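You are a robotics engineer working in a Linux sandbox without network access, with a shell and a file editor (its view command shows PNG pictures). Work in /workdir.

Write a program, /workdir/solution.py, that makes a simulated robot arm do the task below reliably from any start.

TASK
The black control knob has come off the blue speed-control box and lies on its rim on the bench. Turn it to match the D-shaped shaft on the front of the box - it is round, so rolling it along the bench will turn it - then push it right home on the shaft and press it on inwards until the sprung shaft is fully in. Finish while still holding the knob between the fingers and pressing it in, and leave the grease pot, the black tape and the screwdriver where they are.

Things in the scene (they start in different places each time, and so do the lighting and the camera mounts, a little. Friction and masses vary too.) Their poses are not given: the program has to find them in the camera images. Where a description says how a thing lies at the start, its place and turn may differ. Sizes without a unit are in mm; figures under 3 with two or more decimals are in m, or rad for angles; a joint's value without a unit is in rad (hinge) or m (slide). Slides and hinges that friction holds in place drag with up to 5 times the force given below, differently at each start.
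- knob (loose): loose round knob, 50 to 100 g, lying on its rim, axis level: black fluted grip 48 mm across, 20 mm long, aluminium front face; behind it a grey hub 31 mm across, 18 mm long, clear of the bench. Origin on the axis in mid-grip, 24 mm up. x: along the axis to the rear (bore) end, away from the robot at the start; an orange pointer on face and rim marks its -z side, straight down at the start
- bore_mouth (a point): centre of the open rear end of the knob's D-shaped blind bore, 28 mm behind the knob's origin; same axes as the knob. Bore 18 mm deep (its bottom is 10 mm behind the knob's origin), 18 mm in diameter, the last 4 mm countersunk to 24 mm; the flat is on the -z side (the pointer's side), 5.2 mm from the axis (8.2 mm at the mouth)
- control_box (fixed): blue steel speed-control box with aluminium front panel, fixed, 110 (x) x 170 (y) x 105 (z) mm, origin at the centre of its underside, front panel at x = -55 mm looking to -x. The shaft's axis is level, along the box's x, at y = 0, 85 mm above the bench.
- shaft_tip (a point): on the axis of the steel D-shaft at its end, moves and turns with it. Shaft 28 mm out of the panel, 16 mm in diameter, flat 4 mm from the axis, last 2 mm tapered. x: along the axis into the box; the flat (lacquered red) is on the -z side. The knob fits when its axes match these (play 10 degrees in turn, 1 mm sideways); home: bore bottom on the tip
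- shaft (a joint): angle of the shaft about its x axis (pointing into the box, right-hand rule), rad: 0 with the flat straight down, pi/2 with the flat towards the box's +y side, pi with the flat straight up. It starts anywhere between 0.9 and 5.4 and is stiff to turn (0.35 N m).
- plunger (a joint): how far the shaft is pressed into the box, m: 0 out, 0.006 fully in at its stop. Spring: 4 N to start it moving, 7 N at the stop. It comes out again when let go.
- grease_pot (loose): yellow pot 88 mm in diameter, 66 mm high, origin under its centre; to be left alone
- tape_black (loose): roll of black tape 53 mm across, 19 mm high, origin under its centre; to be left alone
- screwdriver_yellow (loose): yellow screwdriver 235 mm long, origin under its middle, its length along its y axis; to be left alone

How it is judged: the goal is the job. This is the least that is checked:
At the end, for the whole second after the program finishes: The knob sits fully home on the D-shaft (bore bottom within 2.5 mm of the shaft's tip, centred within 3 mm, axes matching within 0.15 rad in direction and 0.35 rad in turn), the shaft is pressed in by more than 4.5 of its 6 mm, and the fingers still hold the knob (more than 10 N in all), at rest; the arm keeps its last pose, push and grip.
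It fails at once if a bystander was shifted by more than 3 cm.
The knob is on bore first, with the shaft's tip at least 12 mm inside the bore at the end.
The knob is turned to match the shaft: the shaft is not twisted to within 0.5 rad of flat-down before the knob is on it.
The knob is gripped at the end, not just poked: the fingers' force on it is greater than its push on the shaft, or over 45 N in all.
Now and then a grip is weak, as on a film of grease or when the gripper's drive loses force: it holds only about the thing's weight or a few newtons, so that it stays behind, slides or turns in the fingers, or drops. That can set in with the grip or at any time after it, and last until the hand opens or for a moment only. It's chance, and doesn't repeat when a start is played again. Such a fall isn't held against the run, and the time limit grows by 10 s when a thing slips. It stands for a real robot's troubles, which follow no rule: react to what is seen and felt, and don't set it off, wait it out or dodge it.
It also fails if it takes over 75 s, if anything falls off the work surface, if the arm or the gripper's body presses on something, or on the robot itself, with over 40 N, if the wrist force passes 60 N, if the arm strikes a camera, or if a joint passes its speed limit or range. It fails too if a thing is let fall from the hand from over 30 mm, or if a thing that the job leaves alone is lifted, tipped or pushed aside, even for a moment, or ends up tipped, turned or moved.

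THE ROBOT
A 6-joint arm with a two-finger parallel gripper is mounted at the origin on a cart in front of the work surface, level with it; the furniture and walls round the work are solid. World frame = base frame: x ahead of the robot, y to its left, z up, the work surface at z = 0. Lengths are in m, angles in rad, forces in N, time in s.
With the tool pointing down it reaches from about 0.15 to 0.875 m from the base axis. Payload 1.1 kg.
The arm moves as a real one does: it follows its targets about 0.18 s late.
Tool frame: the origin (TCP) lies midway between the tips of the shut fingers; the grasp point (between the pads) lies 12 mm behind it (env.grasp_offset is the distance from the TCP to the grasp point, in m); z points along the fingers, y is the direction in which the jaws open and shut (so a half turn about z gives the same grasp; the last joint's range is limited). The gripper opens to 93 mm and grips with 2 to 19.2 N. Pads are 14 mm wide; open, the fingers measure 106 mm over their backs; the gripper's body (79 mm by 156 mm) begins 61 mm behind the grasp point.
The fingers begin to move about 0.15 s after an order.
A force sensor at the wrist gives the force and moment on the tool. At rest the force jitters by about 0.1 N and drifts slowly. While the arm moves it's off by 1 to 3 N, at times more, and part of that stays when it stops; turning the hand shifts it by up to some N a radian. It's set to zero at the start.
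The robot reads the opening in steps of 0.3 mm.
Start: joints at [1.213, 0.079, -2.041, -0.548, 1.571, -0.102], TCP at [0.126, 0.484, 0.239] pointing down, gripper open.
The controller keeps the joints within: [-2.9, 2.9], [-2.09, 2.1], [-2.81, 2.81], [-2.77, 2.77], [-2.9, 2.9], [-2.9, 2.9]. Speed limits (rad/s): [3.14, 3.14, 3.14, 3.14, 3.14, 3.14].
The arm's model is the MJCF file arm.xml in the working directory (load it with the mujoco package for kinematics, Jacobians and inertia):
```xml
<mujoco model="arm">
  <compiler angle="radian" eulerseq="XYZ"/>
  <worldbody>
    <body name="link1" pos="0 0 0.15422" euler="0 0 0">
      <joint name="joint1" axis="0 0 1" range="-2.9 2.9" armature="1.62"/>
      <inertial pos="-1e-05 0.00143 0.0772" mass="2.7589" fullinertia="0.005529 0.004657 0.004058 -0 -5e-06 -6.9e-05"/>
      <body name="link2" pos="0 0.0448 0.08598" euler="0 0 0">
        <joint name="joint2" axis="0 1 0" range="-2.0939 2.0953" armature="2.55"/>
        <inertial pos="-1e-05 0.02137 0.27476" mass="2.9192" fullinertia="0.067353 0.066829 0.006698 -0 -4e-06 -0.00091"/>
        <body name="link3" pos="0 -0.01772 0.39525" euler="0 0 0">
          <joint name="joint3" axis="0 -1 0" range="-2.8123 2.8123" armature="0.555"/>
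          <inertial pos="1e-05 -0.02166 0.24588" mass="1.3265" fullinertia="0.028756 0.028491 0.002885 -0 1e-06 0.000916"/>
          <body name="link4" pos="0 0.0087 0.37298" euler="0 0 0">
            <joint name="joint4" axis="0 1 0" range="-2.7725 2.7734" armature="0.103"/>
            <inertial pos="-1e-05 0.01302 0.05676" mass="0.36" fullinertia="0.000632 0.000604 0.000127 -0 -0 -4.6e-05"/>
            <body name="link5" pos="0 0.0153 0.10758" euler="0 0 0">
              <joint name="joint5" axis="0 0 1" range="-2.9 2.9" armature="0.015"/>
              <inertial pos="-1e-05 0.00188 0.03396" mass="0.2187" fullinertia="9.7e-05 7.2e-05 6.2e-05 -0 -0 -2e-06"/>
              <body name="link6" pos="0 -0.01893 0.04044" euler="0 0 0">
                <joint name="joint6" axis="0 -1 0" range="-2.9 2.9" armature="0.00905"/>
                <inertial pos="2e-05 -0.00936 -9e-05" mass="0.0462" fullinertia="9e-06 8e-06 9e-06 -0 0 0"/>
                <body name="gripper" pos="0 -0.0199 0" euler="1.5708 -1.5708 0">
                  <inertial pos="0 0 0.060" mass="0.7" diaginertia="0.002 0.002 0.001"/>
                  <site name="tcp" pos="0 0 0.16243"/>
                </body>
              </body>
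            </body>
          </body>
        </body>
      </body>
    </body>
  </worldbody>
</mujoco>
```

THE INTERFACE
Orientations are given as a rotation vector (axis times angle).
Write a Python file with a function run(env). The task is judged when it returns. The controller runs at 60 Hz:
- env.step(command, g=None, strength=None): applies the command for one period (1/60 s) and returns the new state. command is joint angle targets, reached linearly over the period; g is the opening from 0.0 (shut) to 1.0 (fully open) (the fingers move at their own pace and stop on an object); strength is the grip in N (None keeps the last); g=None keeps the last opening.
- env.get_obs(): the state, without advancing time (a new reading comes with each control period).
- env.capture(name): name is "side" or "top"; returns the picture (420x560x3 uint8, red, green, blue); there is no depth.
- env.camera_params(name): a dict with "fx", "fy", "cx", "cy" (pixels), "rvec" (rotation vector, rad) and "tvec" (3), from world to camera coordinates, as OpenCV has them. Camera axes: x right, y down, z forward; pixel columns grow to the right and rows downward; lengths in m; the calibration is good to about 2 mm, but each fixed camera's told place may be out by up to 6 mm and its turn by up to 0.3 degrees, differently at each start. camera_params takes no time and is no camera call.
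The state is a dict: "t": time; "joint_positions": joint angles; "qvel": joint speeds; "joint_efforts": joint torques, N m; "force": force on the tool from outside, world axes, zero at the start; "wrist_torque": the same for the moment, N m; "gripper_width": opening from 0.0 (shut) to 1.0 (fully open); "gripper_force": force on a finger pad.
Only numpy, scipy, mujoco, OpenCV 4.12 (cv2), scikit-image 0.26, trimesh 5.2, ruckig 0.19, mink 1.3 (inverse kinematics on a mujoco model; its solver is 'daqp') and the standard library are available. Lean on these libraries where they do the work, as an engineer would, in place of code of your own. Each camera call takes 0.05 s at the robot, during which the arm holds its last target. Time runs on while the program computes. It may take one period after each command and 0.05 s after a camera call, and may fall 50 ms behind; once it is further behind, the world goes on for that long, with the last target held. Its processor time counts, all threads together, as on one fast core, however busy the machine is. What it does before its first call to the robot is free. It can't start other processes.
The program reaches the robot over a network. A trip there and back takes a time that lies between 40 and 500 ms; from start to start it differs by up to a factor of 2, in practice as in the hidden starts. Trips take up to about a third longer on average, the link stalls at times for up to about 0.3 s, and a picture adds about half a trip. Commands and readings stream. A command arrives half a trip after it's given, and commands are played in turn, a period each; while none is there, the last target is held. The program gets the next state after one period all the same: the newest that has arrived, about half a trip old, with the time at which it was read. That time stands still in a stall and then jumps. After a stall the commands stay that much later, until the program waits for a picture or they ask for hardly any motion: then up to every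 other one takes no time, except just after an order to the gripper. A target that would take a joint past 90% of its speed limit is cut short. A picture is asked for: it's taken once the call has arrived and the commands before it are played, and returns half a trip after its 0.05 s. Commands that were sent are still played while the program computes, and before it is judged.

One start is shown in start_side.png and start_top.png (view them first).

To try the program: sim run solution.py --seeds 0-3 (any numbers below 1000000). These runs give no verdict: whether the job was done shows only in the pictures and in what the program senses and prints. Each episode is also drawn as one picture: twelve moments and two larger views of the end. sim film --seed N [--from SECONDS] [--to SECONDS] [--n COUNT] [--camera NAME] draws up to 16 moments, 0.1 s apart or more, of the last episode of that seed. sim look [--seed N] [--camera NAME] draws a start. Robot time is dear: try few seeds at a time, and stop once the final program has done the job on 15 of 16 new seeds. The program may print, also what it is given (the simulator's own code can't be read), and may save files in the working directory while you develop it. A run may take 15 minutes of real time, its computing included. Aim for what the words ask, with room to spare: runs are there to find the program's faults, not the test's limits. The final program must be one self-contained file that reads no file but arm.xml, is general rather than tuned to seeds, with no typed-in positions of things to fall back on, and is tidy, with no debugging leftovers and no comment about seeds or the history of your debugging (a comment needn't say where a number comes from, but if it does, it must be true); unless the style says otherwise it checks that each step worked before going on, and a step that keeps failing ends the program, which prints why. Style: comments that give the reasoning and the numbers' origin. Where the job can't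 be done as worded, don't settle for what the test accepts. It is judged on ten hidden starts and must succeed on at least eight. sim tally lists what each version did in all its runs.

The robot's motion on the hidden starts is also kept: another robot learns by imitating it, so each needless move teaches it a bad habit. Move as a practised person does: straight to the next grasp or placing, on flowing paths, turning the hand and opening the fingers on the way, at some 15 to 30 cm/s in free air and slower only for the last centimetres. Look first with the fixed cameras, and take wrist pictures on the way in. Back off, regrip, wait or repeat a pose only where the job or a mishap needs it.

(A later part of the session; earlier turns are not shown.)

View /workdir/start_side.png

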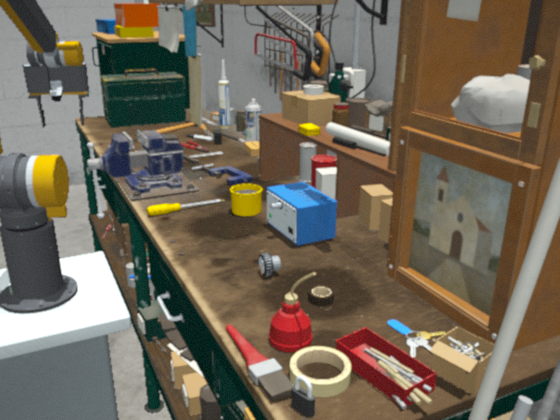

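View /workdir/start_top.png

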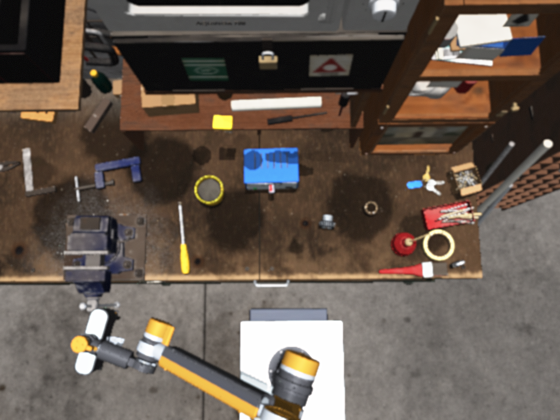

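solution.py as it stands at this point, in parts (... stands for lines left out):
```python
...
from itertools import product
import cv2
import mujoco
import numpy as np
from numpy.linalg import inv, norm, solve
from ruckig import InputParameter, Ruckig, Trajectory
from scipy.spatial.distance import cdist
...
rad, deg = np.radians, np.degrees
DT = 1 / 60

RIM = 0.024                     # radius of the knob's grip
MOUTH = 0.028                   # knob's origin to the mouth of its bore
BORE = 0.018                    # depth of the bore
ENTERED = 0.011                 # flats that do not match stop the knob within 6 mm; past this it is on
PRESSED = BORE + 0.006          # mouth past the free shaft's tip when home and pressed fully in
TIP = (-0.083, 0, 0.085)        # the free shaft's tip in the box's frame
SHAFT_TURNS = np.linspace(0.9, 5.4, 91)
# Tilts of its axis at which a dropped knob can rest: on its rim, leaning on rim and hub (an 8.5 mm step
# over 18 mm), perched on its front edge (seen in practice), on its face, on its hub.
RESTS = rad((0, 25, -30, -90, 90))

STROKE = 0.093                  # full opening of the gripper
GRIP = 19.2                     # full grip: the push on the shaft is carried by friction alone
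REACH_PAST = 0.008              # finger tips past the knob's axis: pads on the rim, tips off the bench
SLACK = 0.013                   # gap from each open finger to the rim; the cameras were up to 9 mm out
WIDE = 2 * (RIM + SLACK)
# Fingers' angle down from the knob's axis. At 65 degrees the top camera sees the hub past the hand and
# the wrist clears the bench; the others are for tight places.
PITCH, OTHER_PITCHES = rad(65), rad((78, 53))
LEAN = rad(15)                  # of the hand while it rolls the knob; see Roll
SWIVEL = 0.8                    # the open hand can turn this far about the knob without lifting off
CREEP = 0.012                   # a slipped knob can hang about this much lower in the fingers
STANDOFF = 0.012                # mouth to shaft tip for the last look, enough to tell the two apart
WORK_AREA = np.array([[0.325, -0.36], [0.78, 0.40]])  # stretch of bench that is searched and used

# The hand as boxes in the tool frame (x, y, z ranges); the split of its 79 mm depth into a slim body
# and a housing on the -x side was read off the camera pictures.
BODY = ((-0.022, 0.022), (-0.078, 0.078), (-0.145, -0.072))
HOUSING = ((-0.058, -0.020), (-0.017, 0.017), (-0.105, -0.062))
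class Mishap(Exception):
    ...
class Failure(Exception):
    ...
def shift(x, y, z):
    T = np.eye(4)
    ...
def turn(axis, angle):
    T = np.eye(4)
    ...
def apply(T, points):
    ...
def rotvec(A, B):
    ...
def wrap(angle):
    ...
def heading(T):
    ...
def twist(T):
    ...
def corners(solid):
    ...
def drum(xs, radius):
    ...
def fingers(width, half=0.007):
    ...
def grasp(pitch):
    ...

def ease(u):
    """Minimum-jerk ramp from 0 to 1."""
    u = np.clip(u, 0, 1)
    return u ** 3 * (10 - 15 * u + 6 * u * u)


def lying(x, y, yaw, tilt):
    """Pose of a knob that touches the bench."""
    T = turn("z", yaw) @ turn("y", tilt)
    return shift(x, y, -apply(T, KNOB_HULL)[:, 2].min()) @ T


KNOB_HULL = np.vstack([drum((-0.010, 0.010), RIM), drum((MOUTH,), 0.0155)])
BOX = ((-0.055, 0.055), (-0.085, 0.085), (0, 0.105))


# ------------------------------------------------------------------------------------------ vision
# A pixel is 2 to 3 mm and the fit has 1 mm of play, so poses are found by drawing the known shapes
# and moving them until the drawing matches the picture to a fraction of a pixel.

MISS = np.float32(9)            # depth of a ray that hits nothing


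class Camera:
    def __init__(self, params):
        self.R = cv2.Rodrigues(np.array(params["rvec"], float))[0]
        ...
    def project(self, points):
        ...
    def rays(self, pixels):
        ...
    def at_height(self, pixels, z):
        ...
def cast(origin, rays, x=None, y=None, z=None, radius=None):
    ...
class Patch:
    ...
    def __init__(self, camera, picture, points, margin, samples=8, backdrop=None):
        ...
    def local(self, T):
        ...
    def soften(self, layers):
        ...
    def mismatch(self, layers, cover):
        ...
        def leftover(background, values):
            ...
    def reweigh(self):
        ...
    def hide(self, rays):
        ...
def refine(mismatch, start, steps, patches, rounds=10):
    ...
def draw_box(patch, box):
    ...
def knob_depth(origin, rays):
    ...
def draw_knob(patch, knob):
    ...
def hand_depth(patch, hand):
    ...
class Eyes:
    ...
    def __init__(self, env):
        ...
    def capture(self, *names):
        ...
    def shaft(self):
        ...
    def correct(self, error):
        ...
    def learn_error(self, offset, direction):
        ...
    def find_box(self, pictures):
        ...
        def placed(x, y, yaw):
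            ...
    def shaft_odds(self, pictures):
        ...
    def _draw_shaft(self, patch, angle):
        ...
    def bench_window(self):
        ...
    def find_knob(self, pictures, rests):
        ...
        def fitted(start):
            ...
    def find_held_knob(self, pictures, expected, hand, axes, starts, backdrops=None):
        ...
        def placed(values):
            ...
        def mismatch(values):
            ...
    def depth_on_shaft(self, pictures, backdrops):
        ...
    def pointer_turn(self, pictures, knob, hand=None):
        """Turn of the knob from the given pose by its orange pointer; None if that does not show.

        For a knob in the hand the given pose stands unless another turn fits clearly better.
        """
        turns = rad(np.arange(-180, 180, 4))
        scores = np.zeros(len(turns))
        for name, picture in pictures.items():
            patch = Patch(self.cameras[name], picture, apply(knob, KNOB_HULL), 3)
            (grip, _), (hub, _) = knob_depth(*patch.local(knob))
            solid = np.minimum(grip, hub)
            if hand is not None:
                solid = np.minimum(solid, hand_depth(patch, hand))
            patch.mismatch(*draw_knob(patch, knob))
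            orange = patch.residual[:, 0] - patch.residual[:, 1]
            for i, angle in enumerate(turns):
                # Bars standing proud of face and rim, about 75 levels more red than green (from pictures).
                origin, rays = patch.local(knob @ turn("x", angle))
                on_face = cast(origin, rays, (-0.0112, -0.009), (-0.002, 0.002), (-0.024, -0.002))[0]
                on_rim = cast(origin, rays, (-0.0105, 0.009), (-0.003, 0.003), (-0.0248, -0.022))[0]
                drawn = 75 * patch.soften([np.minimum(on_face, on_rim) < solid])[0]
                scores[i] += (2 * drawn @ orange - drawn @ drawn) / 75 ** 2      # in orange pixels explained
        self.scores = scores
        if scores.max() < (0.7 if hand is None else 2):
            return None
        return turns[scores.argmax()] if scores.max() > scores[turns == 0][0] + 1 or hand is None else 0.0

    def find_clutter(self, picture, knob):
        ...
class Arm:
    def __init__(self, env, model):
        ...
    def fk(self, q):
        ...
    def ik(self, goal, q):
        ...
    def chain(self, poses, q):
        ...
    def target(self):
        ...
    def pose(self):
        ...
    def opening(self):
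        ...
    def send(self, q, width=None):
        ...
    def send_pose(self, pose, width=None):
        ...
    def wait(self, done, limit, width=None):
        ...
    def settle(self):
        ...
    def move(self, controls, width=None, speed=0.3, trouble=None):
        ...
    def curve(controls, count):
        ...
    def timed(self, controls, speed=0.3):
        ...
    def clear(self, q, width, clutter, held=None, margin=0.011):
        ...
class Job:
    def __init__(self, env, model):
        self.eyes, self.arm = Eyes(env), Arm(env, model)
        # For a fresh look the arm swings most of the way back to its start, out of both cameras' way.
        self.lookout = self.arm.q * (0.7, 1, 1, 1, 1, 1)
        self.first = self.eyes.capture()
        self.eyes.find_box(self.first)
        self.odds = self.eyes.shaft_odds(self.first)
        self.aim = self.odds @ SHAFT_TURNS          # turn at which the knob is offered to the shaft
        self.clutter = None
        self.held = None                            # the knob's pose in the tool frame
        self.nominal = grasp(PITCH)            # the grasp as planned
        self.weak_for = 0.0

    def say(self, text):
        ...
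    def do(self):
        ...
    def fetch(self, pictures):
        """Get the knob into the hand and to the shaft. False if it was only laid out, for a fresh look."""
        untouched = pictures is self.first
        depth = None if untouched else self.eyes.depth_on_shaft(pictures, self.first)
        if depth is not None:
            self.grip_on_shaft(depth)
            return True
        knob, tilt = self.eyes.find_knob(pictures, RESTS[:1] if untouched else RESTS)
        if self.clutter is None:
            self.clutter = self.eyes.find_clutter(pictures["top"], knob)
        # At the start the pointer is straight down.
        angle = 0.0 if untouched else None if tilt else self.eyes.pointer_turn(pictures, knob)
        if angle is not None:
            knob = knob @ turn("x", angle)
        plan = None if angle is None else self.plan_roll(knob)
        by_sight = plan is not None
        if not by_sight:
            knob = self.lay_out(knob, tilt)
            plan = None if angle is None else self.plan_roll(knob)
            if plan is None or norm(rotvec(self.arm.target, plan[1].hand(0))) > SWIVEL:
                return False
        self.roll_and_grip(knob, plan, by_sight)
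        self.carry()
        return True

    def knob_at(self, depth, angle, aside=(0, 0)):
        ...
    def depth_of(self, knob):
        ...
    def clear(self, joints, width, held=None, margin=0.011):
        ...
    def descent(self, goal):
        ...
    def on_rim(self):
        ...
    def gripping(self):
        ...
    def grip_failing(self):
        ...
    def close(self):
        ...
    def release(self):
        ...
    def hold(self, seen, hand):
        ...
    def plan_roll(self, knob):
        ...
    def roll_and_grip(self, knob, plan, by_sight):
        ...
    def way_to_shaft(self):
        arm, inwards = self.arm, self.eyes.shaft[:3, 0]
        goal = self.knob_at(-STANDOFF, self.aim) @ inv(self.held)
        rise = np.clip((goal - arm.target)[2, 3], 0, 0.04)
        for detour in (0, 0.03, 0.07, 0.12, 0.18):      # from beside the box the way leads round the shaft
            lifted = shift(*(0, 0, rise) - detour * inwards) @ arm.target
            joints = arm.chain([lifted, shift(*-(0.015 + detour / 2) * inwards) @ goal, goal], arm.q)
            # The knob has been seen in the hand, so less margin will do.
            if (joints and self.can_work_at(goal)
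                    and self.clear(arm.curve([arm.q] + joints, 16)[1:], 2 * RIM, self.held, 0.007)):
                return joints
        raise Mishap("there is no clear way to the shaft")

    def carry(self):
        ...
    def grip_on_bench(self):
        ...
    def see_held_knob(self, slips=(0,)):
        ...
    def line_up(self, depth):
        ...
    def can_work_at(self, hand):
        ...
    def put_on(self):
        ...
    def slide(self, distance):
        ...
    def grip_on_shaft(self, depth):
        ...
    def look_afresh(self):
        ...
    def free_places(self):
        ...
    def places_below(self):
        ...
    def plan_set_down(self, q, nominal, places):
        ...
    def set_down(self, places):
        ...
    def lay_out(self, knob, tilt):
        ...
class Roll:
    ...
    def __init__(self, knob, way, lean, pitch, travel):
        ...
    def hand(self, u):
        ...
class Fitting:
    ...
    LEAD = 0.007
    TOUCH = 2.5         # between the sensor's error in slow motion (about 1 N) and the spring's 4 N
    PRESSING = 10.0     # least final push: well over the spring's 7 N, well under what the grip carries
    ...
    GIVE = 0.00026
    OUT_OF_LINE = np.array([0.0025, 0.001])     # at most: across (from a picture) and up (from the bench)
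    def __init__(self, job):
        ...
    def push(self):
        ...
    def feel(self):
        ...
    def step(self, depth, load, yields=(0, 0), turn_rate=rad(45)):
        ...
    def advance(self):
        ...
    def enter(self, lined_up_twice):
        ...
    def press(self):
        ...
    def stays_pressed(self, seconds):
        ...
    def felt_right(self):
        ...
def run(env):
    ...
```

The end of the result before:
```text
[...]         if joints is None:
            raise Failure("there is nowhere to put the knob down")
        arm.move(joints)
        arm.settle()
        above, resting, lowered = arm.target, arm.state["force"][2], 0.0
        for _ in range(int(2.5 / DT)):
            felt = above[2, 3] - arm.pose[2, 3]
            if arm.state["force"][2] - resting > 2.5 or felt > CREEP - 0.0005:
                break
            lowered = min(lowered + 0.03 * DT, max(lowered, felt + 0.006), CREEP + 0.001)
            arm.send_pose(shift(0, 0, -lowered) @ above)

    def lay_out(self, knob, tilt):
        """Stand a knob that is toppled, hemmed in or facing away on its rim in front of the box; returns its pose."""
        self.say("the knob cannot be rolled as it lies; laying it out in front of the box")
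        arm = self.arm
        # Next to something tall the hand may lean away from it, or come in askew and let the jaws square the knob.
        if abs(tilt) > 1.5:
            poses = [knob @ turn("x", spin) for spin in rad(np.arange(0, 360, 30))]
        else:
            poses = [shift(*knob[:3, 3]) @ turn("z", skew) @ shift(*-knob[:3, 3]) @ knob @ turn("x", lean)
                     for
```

```bash
cd /workdir && sed -n '/def lay_out/,$p' solution.py; sim tally | tail -30
```

```text
    def lay_out(self, knob, tilt):
        """Stand a knob that is toppled, hemmed in or facing away on its rim in front of the box; returns its pose."""
        self.say("the knob cannot be rolled as it lies; laying it out in front of the box")
        arm = self.arm
        # Next to something tall the hand may lean away from it, or come in askew and let the jaws square the knob.
        if abs(tilt) > 1.5:
            poses = [knob @ turn("x", spin) for spin in rad(np.arange(0, 360, 30))]
        else:
            poses = [shift(*knob[:3, 3]) @ turn("z", skew) @ shift(*-knob[:3, 3]) @ knob @ turn("x", lean)
                     for lean in (0, LEAN, -LEAN) for skew in rad((0, 18, -18))]
        # On its face the rim is only 20 mm high, so the pads take the upper part.
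        along = shift(0.006 if tilt < -1 else 0, 0, 0)
        upright, grasps = grasp(np.pi / 2), []
        for pose, pitch, flip in product(poses, rad((50, 65, 90, 115, 130)), (0, np.pi)):
            nominal = along @ grasp(pitch) @ turn("z", flip)
            goal = pose @ nominal
            # Best with the fingers near straight down at both ends, square to the knob, and the wrist little turned.
            slant = max(goal[2, 2], nominal[2, 2])
            if slant < -0.6:
                grasps.append((slant + 0.05 * norm(rotvec(upright, goal)) + 2 * norm((pose - knob)[:3, 0]), nominal, goal))
        grasps.sort(key=lambda entry: entry[0])
        places = self.free_places()
        for some in (places[:len(places) // 3], places[len(places) // 3:]):
            for _, nominal, goal in grasps:
                joints = self.descent(goal)
                if joints and self.plan_set_down(joints[-1], nominal, some):
                    arm.move(joints, WIDE)
                    self.nominal = nominal
                    self.close()
                    held = inv(arm.pose) @ knob
                    self.set_down(some)
                    if not self.on_rim():
                        raise Mishap("the knob has left the fingers")
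                    self.release()
                    laid = arm.pose @ inv(nominal)
                    return lying(*laid[:2, 3], heading(laid), 0) @ turn("x", twist(arm.pose @ held))
        raise Failure("the knob lies where the hand cannot get at it")


class Roll:
    """Rolling the knob by `travel` with the inside of one finger; `way` is the sense of its turn.

    A finger that pushes a wheel at axle height jams it once its friction passes 1. Leaning the hand
    back, so that it pushes from a little below, raises that limit to cos / (1 - sin): 1.3 at 15 degrees.
    """

    def __init__(self, knob, way, lean, pitch, travel):
        self.start = shift(*knob[:3, 3]) @ turn("z", heading(knob))
        self.way, self.lean, self.pitch, self.travel = way, lean, pitch, travel

    def hand(self, u):
        """Hand pose at share u of the stroke. The pushing finger stays level as the jaws close in."""
        pushed = -SLACK + u * (self.travel + SLACK)
        return (self.start @ shift(0, -self.way * pushed, 0) @ turn("x", -self.way * self.lean)
                @ shift(0, -self.way * SLACK * (1 - u), 0) @ grasp(self.pitch))


class Fitting:
    """Pushing the held knob onto the shaft by feel.

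    Readings come some 0.4 s after the orders, too late to stop on contact. The shaft's spring makes up
    for that: the target leads the last place felt to be free by little more than the spring's 6 mm.
    """
    LEAD = 0.007
    TOUCH = 2.5         # between the sensor's error in slow motion (about 1 N) and the spring's 4 N
    PRESSING = 10.0     # least final push: well over the spring's 7 N, well under what the grip carries
    # Under a push along the shaft the arm was measured to give by about a quarter mm per N, backwards and
    # downwards alike. The target is raised to match, or the knob would be dragged down and tip in the fingers.
    GIVE = 0.00026
    OUT_OF_LINE = np.array([0.0025, 0.001])     # at most: across (from a picture) and up (from the bench)

    def __init__(self, job):
        self.job, self.arm = job, job.arm
        start = inv(job.eyes.shaft) @ self.arm.target @ job.held
        self.depth, self.aside = start[0, 3] + MOUTH, start[1:3, 3]
        self.angle = job.aim + wrap(twist(start) - job.aim)
        self.aim, self.speed = job.aim, 0.0
        self.yielded = np.zeros(2)          # how far it has given way to sideways force
        readings = []
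        for _ in range(4):
            self.arm.send(self.arm.q)
            readings.append(self.arm.state["force"])
        self.zero = np.mean(readings, 0)
        self.force = np.zeros(3)            # smoothed, in the shaft's axes
        self.felt_depth, self.felt_aside, self.felt_angle = self.depth, self.aside, self.angle
        self.free = max(self.depth, -0.001)     # deepest place known to be free

    @property
    def push(self):
        return -self.force[0]

    def feel(self):
        job = self.job
        self.force += 0.25 * (job.eyes.shaft[:3, :3].T @ (self.arm.state["force"] - self.zero) - self.force)
        felt = inv(job.eyes.shaft) @ self.arm.pose @ job.held
        self.felt_depth, self.felt_aside = felt[0, 3] + MOUTH, felt[1:3, 3]
        self.felt_angle = self.angle + wrap(twist(felt) - self.angle)
        if self.push < self.TOUCH:
            self.free = max(self.free, self.felt_depth)

    def step(self, depth, load, yields=(0, 0), turn_rate=rad(45)):
        """One period towards `depth` and self.aim under a push of `load`; `yields` picks (across, up)."""
        wanted = np.clip((depth - self.depth) / 0.12, -0.03, 0.03)
        self.speed += np.clip(wanted - self.speed, -0.2 * DT, 0.2 * DT)
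        self.depth += self.speed * DT
        self.angle += np.clip((self.aim - self.angle) / 0.1, -turn_rate, turn_rate) * DT
        # Give way at 0.5 mm/s per N beyond the sensor's error, slow enough for the delay, but no further
        # than the knob can be out of line.
        sideways = self.force[1:] - np.clip(self.force[1:], -1, 1)
        sideways *= (self.felt_aside * np.sign(sideways) < self.OUT_OF_LINE) * np.array(yields)
        self.yielded = np.clip(self.yielded + 0.0005 * sideways * DT, -0.003, 0.003)
        aside = self.yielded + (0, self.GIVE * max(load - 1, 0))
        self.aside = self.aside + np.clip((aside - self.aside) / 0.1, -0.02, 0.02) * DT
        self.arm.send_pose(self.job.knob_at(self.depth, self.angle, self.aside) @ inv(self.job.held))
        self.feel()
        if norm(self.force) > 35:
            raise Mishap("there is too much force on the knob")
        if self.job.grip_failing():
            raise Mishap("the grip gave way at the shaft")

    def advance(self):
        """Go in until the knob is on the shaft (True) or is stopped at the mouth (False)."""
        stopped = 0.0
        for _ in range(int(6 / DT)):
            if self.free > ENTERED:
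                return True
            self.step(self.free + self.LEAD, min(self.push, 7), yields=(1, 1))
            stopped = stopped + DT if self.push > self.TOUCH else 0.0
            if stopped > 0.6:
                break
        return False

    def enter(self, lined_up_twice):
        """Get the knob onto the shaft, turning it against the sprung shaft if the flats do not meet."""
        job = self.job
        if self.advance():
            return
        # A wrong turn still lets the tip into the countersink; a stop before that is a wrong place.
        if self.free < 0.0015 and not lined_up_twice:
            raise Mishap("the shaft has missed the bore")
        job.say(f"the flats do not meet; turning the knob to find them DBG {self.free*1000:.1f} {self.force.round(1)}")
        # First to the side where the pictures leave more of a chance beyond the 10 degrees of play.
        beyond = (SHAFT_TURNS - job.aim) * (abs(SHAFT_TURNS - job.aim) > rad(10))
        first = 1 if job.odds @ np.sign(beyond) >= 0 else -1
        for swing in first * rad((22, -35, 40)):
            while abs(swing) > 0.1 and not job.can_work_at(job.knob_at(0, job.aim + swing) @ inv(job.held)):
                swing *= 0.8
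            end = job.aim + swing
            way = np.sign(end - self.angle)
            while way * (end - self.angle) > 0.01:
                # At 20 degrees a second the delay carries it only halfway through the 20 degrees of play.
                # Sideways force is now friction, so it is not given way to.
                self.aim = end
                self.step(self.free + self.LEAD, min(self.push, 7), turn_rate=rad(20))
                if self.push < self.TOUCH:          # the shaft has sprung into the bore
                    self.aim = self.felt_angle + way * rad(8)
                    if self.advance():
                        job.aim = self.aim
                        return
        raise Mishap("the flats did not meet")

    def press(self):
        """Slide home and press until the force shows the shaft at its stop, and stays."""
        planned, load, resting = self.PRESSING + 4, 0.0, 0.0
        for _ in range(int(7 / DT)):
            # Leading the felt place by a fixed amount gives a fixed push once the shaft stops. The load
            # allowed for only grows, so that it cannot swing against the delayed reading.
            load = min(max(load, self.push), planned)
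            depth = max(self.free + self.LEAD, self.felt_depth + planned * self.GIVE)
            self.step(min(depth, PRESSED + 0.009), load, yields=(self.push < 8, 0))
            if self.felt_depth > PRESSED + 0.004 and self.push < self.PRESSING:
                raise Mishap("the knob slides in the fingers")
            resting = resting + DT if abs(self.speed) < 0.0007 else 0.0
            if resting > 0.2:
                if self.stays_pressed(0.6):         # long enough for the readings to catch up
                    return
                planned, resting = planned + 3, 0.0
        raise Mishap("the push did not build up")

    def stays_pressed(self, seconds):
        for _ in range(int(seconds / DT)):
            self.arm.send(self.arm.q)
            self.feel()
            if self.push < self.PRESSING or not self.job.gripping():
                return False
        return True

    def felt_right(self):
        """Whether the spring was met at the bore's depth and the stop 6 mm on, as only a knob that is home does."""
        return abs(self.free - BORE) < 0.003 and abs(self.felt_depth - PRESSED) < 0.003


def run(env):
    model = mujoco.MjModel.from_xml_path("arm.xml")
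    try:
        Job(env, model).do()
    except Failure as failure:
        print("giving up:", failure)
versions 1-6: 42 runs
version 7, dev/x2.py: 8 runs, on seeds 5,16-22; peak wrist force 22 N, highest fall 0 mm, largest shift of a thing to be left alone 0 mm
version 8, dev/f_23.py: 1 runs, on seeds 23; peak wrist force 20 N, highest fall 0 mm, largest shift of a thing to be left alone 0 mm
version 9, dev/f_24.py: 1 runs, on seeds 24; peak wrist force 17 N, highest fall 0 mm, largest shift of a thing to be left alone 0 mm
version 10, dev/f_25.py: 1 runs, on seeds 25; peak wrist force 19 N, highest fall 7 mm, largest shift of a thing to be left alone 0 mm
version 11, dev/f_26.py: 1 runs, on seeds 26; peak wrist force 19 N, highest fall 30 mm, largest shift of a thing to be left alone 0 mm
version 12, dev/f_27.py: 1 runs, on seeds 27; peak wrist force 20 N, highest fall 0 mm, largest shift of a thing to be left alone 0 mm
version 13, dev/f_28.py: 1 runs, on seeds 28; peak wrist force 23 N, highest fall 2 mm, largest shift of a thing to be left alone 0 mm
version 14, dev/f_29.py: 1 runs, on seeds 29; peak wrist force 18 N, highest fall 0 mm, largest shift of a thing to be left alone 0 mm
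version 15, dev/f_30.py: 1 runs, on seeds 30; peak wrist force 62 N, highest fall 0 mm, largest shift of a thing to be left alone 0 mm
version 16, dev/f_31.py: 1 runs, on seeds 31; peak wrist force 24 N, highest fall 0 mm, largest shift of a thing to be left alone 0 mm
version 17, dev/grab.py: 48 runs, on seeds 100-147; peak wrist force 0 N, highest fall 0 mm, largest shift of a thing to be left alone 0 mm
version 18, dev/x2.py: 6 runs, on seeds 103,107,127,139,142,146; peak wrist force 21 N, highest fall 0 mm, largest shift of a thing to be left alone 0 mm
The program as it stands hasn't run.
```

```bash
cd /workdir && cp solution.py dev/sol_before_clean.py && python - <<'E'
import re
s=open('solution.py').read()
def rep(a,b):
    global s
    assert s.count(a)==1,(s.count(a),a)
    s=s.replace(a,b)
s=re.sub(r'        self\.say\(f"DBG .*\n','',s)
rep('job.say(f"the flats do not meet; turning the knob to find them DBG {self.free*1000:.1f} {self.force.round(1)}")','job.say("the flats do not meet; turning the knob to find them")')
rep('        self.scores = scores\n','')
rep('''SWIVEL = 0.8                    # the open hand can turn this far about the knob without lifting off
''','''SWIVEL = 2 * LEAN + 0.05        # the open jaws can lean over this far without lifting off the knob
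''')
rep('''            if plan is None or norm(rotvec(self.arm.target, plan[1].hand(0))) > SWIVEL:
''','''            if plan is None or self.arm.target[:3, 1] @ plan[1].hand(0)[:3, 1] < np.cos(SWIVEL):
''')
rep('''        self.nominal = grasp(PITCH)            # the grasp as planned''','''        self.nominal = grasp(PITCH)                 # the grasp as planned''')
rep('''        for detour in (0, 0.03, 0.07, 0.12, 0.18):      # from beside the box the way leads round the shaft
            lifted = shift(*(0, 0, rise) - detour * inwards) @ arm.target
''','''        # From beside the box the way leads round the shaft, and if need be over something on the bench.
        for hop, detour in product((0, 0.06), (0, 0.03, 0.07, 0.12, 0.18)):
            lifted = shift(*(0, 0, rise + hop) - detour * inwards) @ arm.target
''')
rep('''def lying(x, y, yaw, tilt):
    """Pose of a knob that touches the bench."""
    T = turn("z", yaw) @ turn("y", tilt)
    return shift(x, y, -apply(T, KNOB_HULL)[:, 2].min()) @ T


KNOB_HULL = np.vstack([drum((-0.010, 0.010), RIM), drum((MOUTH,), 0.0155)])
BOX = ((-0.055, 0.055), (-0.085, 0.085), (0, 0.105))
''','''KNOB_HULL = np.vstack([drum((-0.010, 0.010), RIM), drum((MOUTH,), 0.0155)])


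def lying(x, y, yaw, tilt):
    """Pose of a knob that touches the bench."""
    T = turn("z", yaw) @ turn("y", tilt)
    return shift(x, y, -apply(T, KNOB_HULL)[:, 2].min()) @ T
''')
rep('''TIP = (-0.083, 0, 0.085) ''','''BOX = ((-0.055, 0.055), (-0.085, 0.085), (0, 0.105))    # x, y and z ranges in its own frame
TIP = (-0.083, 0, 0.085) ''')
rep('''                grasps.append((slant + 0.05 * norm(rotvec(upright, goal)) + 2 * norm((pose - knob)[:3, 0]), nominal, goal))
''','''                cost = slant + 0.05 * norm(rotvec(upright, goal)) + 2 * norm((pose - knob)[:3, 0])
                grasps.append((cost, nominal, goal))
''')
rep('''        """Stand a knob that is toppled, hemmed in or facing away on its rim in front of the box; returns its pose."""''',
'''        """Stand a toppled, hemmed-in or turned-away knob on its rim before the box; returns its pose."""''')
open('solution.py','w').write(s)
E
grep -n "DBG\|seed\|scores\b" solution.py | head; awk 'length>120{print FILENAME": "FNR": "length}' solution.py; python -m pyflakes solution.py 2>&1 | head; python -c "import ast;ast.parse(open('solution.py').read())"; cat dev/t12.py; cat dev/wrap.py
```

```text
435:                scores = cv2.matchTemplate(neutral[rows, columns], template, cv2.TM_CCOEFF_NORMED)
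438:                _, score, _, at = cv2.minMaxLoc(scores * (contrast > 0.2 * template.var() * template.size))
509:        scores = np.zeros(len(turns))
524:                scores[i] += (2 * drawn @ orange - drawn @ drawn) / 75 ** 2      # in orange pixels explained
525:        if scores.max() < (0.7 if hand is None else 2):
527:        return turns[scores.argmax()] if scores.max() > scores[turns == 0][0] + 1 or hand is None else 0.0
from fake import *
from collections import Counter
keys=[l.split()[0] for l in open('dev/keys.txt')];rng=np.random.default_rng(0);C=Counter();tm=[];zmin=1
class Got(Exception):pass
def boom(*a,**k):raise Got
for k in keys:
    d=load('b'+k);job=Job(Env(d),model);q0=job.arm.q.copy();job.arm.move=boom
    k0,_=job.eyes.find_knob(job.first,RESTS[:1]);job.clutter=job.eyes.find_clutter(job.first['top'],k0)
    cases=[('real',k0,0)]
    while len(cases)<26:
        r,az=rng.uniform(.42,.62),rng.uniform(-.52,.52);p=r*np.array([np.cos(az),np.sin(az)])
        b=np.abs(apply(inv(job.eyes.box),[*p,0])[:2])
        if norm(job.clutter[:,:2]-p,axis=1).min()<.056 or (b<[.055,.085]).all():continue
        if len(cases)<21:cases.append(('start',lying(*p,az*.4+rng.uniform(-.5,.65),0),0))
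        else:
            t=RESTS[len(cases)-21];cases.append(('rest%d'%deg(t),lying(*p,rng.uniform(-3.1,3.1),t),t))
    for name,knob,tilt in cases:
        job.arm.q=q0 if name in('real','start') else job.lookout
        if name!='real':job.aim=rng.uniform(.9,5.4)
        t0=time.time();plan=None if tilt else job.plan_roll(knob)
        if plan:
            P=np.array([job.arm.fk(q)[:3,3] for q in job.arm.curve([job.arm.q]+plan[0],50)]);zmin=min(zmin,P[P[:,1]>.33][:,2].min(initial=1))
            r=plan[1];job.arm.q=job.arm.chain([r.hand(.5),r.hand(1)],plan[0][-1])[-1];H=job.arm.target;K=H@inv(grasp(r.pitch))
            job.held=inv(H)@shift(*K[:3,3])@turn('z',heading(knob))@turn('x',r.way*r.travel/RIM)
            try:job.way_to_shaft();res='roll' if (r.lean,r.pitch)==(LEAN,PITCH) else 'roll-alt'
            except Mishap:res='NOWAY';print(name,k,knob[:2,3].round(3),deg(heading(knob)).round(),r.way,deg([r.lean,r.pitch]),round(r.travel*1e3),(inv(job.eyes.shaft)@K)[:2,3].round(3))
        else:
            job.say=lambda t:0
            try:job.lay_out(knob,tilt)
            except Got:res='layout'
            except Failure:
                res='FAIL'
                if name in('real','start'):print(res,name,k,knob[:2,3].round(3),deg(heading(knob)).round(),(inv(job.eyes.box)@knob)[:2,3].round(3),job.clutter[norm(job.clutter[:,:2]-knob[:2,3],axis=1).argmin()].round(3))
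        tm.append(time.time()-t0);C[name,res]+=1
        if name=='real' and res!='roll':print('real',k,res,plan and (r.way,deg([r.lean,r.pitch]),round(r.travel*1e3)))
print(sorted(C.items()),np.percentile(tm,[50,95,100]),zmin)

import pickle, traceback
PROBE=False;BIAS=0
class Rec:
    def __init__(s,env): s.env=env;s.log=[];s.pics=[];s.cam={}
    def camera_params(s,n): s.cam[n]=s.env.camera_params(n);return s.cam[n]
    def get_obs(s): return s.env.get_obs()
    def capture(s,n):
        im=s.env.capture(n);s.pics.append((n,len(s.log),im));return im
    def step(s,q,g=None,strength=None):
        o=s.env.step(q,g,strength);s.log.append((q,g,o));return o
_run=run
_held=Eyes.find_held_knob;HELD=[]
def _h(self,*a):
    r=_held(self,*a);HELD.append((a,r,{n:dict(c.__dict__) for n,c in self.cameras.items()},self.box));return r
Eyes.find_held_knob=_h
FITS=[];_fi=Fitting.__init__
def _f(self,job): _fi(self,job);FITS.append(self)
Fitting.__init__=_f
_pr=Fitting.press
def _p(self): self.pre=self.yielded.copy();_pr(self)
Fitting.press=_p
_ji=Job.__init__
def _j(self,*a): _ji(self,*a);self.aim+=rad(BIAS)*(1 if self.aim<3.14 else -1)
Job.__init__=_j
def run(env):
    r=Rec(env);truth=None
    try:
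        _run(r)
        if FITS:
            fit=FITS[-1];job=fit.job;f0=fit.force.copy();d0=fit.felt_depth
            for _ in range(60):job.arm.send(job.arm.q);fit.feel()
            print('END free %.1f depth %.1f->%.1f'%(fit.free*1e3,d0*1e3,fit.felt_depth*1e3),f0.round(1),fit.force.round(1),'yield',(fit.yielded*1e3).round(1),'felt',(fit.felt_aside*1e3).round(1),'grip',round(job.arm.state['gripper_force'],1))
            if 1:
                _,hand,seen=job.see_held_knob();print('SEEN',((inv(job.eyes.shaft)@seen)[:3,3]*1e3+[28,0,0]).round(1),'pitch',deg(np.arcsin(-seen[2,0])).round(1))
        if PROBE and FITS and fit.push>8:
            a0=fit.felt_angle;res=[]
            for _ in range(55):fit.yielded=fit.pre.copy();fit.step(.016)
            def tq():
                H=job.arm.pose;r=(H@job.held)[:3,3]-H[:3,3]+.187*H[:3,2];o=job.arm.state
                return job.eyes.shaft[:3,0]@(o['wrist_torque']-np.cross(r,o['force']-fit.zero))
            t0=[]
            for _ in range(10):fit.step(.016);t0.append(tq())
            t0=np.mean(t0)
            for way in(1,-1):
                fit.aim=a0+way*rad(32);sm=0
                for i in range(230):
                    fit.step(.016,rad(14));sm+=.3*(tq()-t0-sm)
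                    if -way*sm>.25 and i>25:break
                res.append(deg(fit.felt_angle))
            truth=np.mean(res);print('PLAY',np.round(res),'centre',round(truth),'vision',round(deg(job.odds@SHAFT_TURNS)))
    except Exception: print(traceback.format_exc()[-600:])
    key='%.0f'%(abs(r.cam['top']['tvec'][0])*1e6)
    pickle.dump(dict(log=r.log,pics=r.pics,cam=r.cam,held=HELD,truth=truth),open('/workdir/logs/%s.pkl'%key,'wb'));print('log',key)
```

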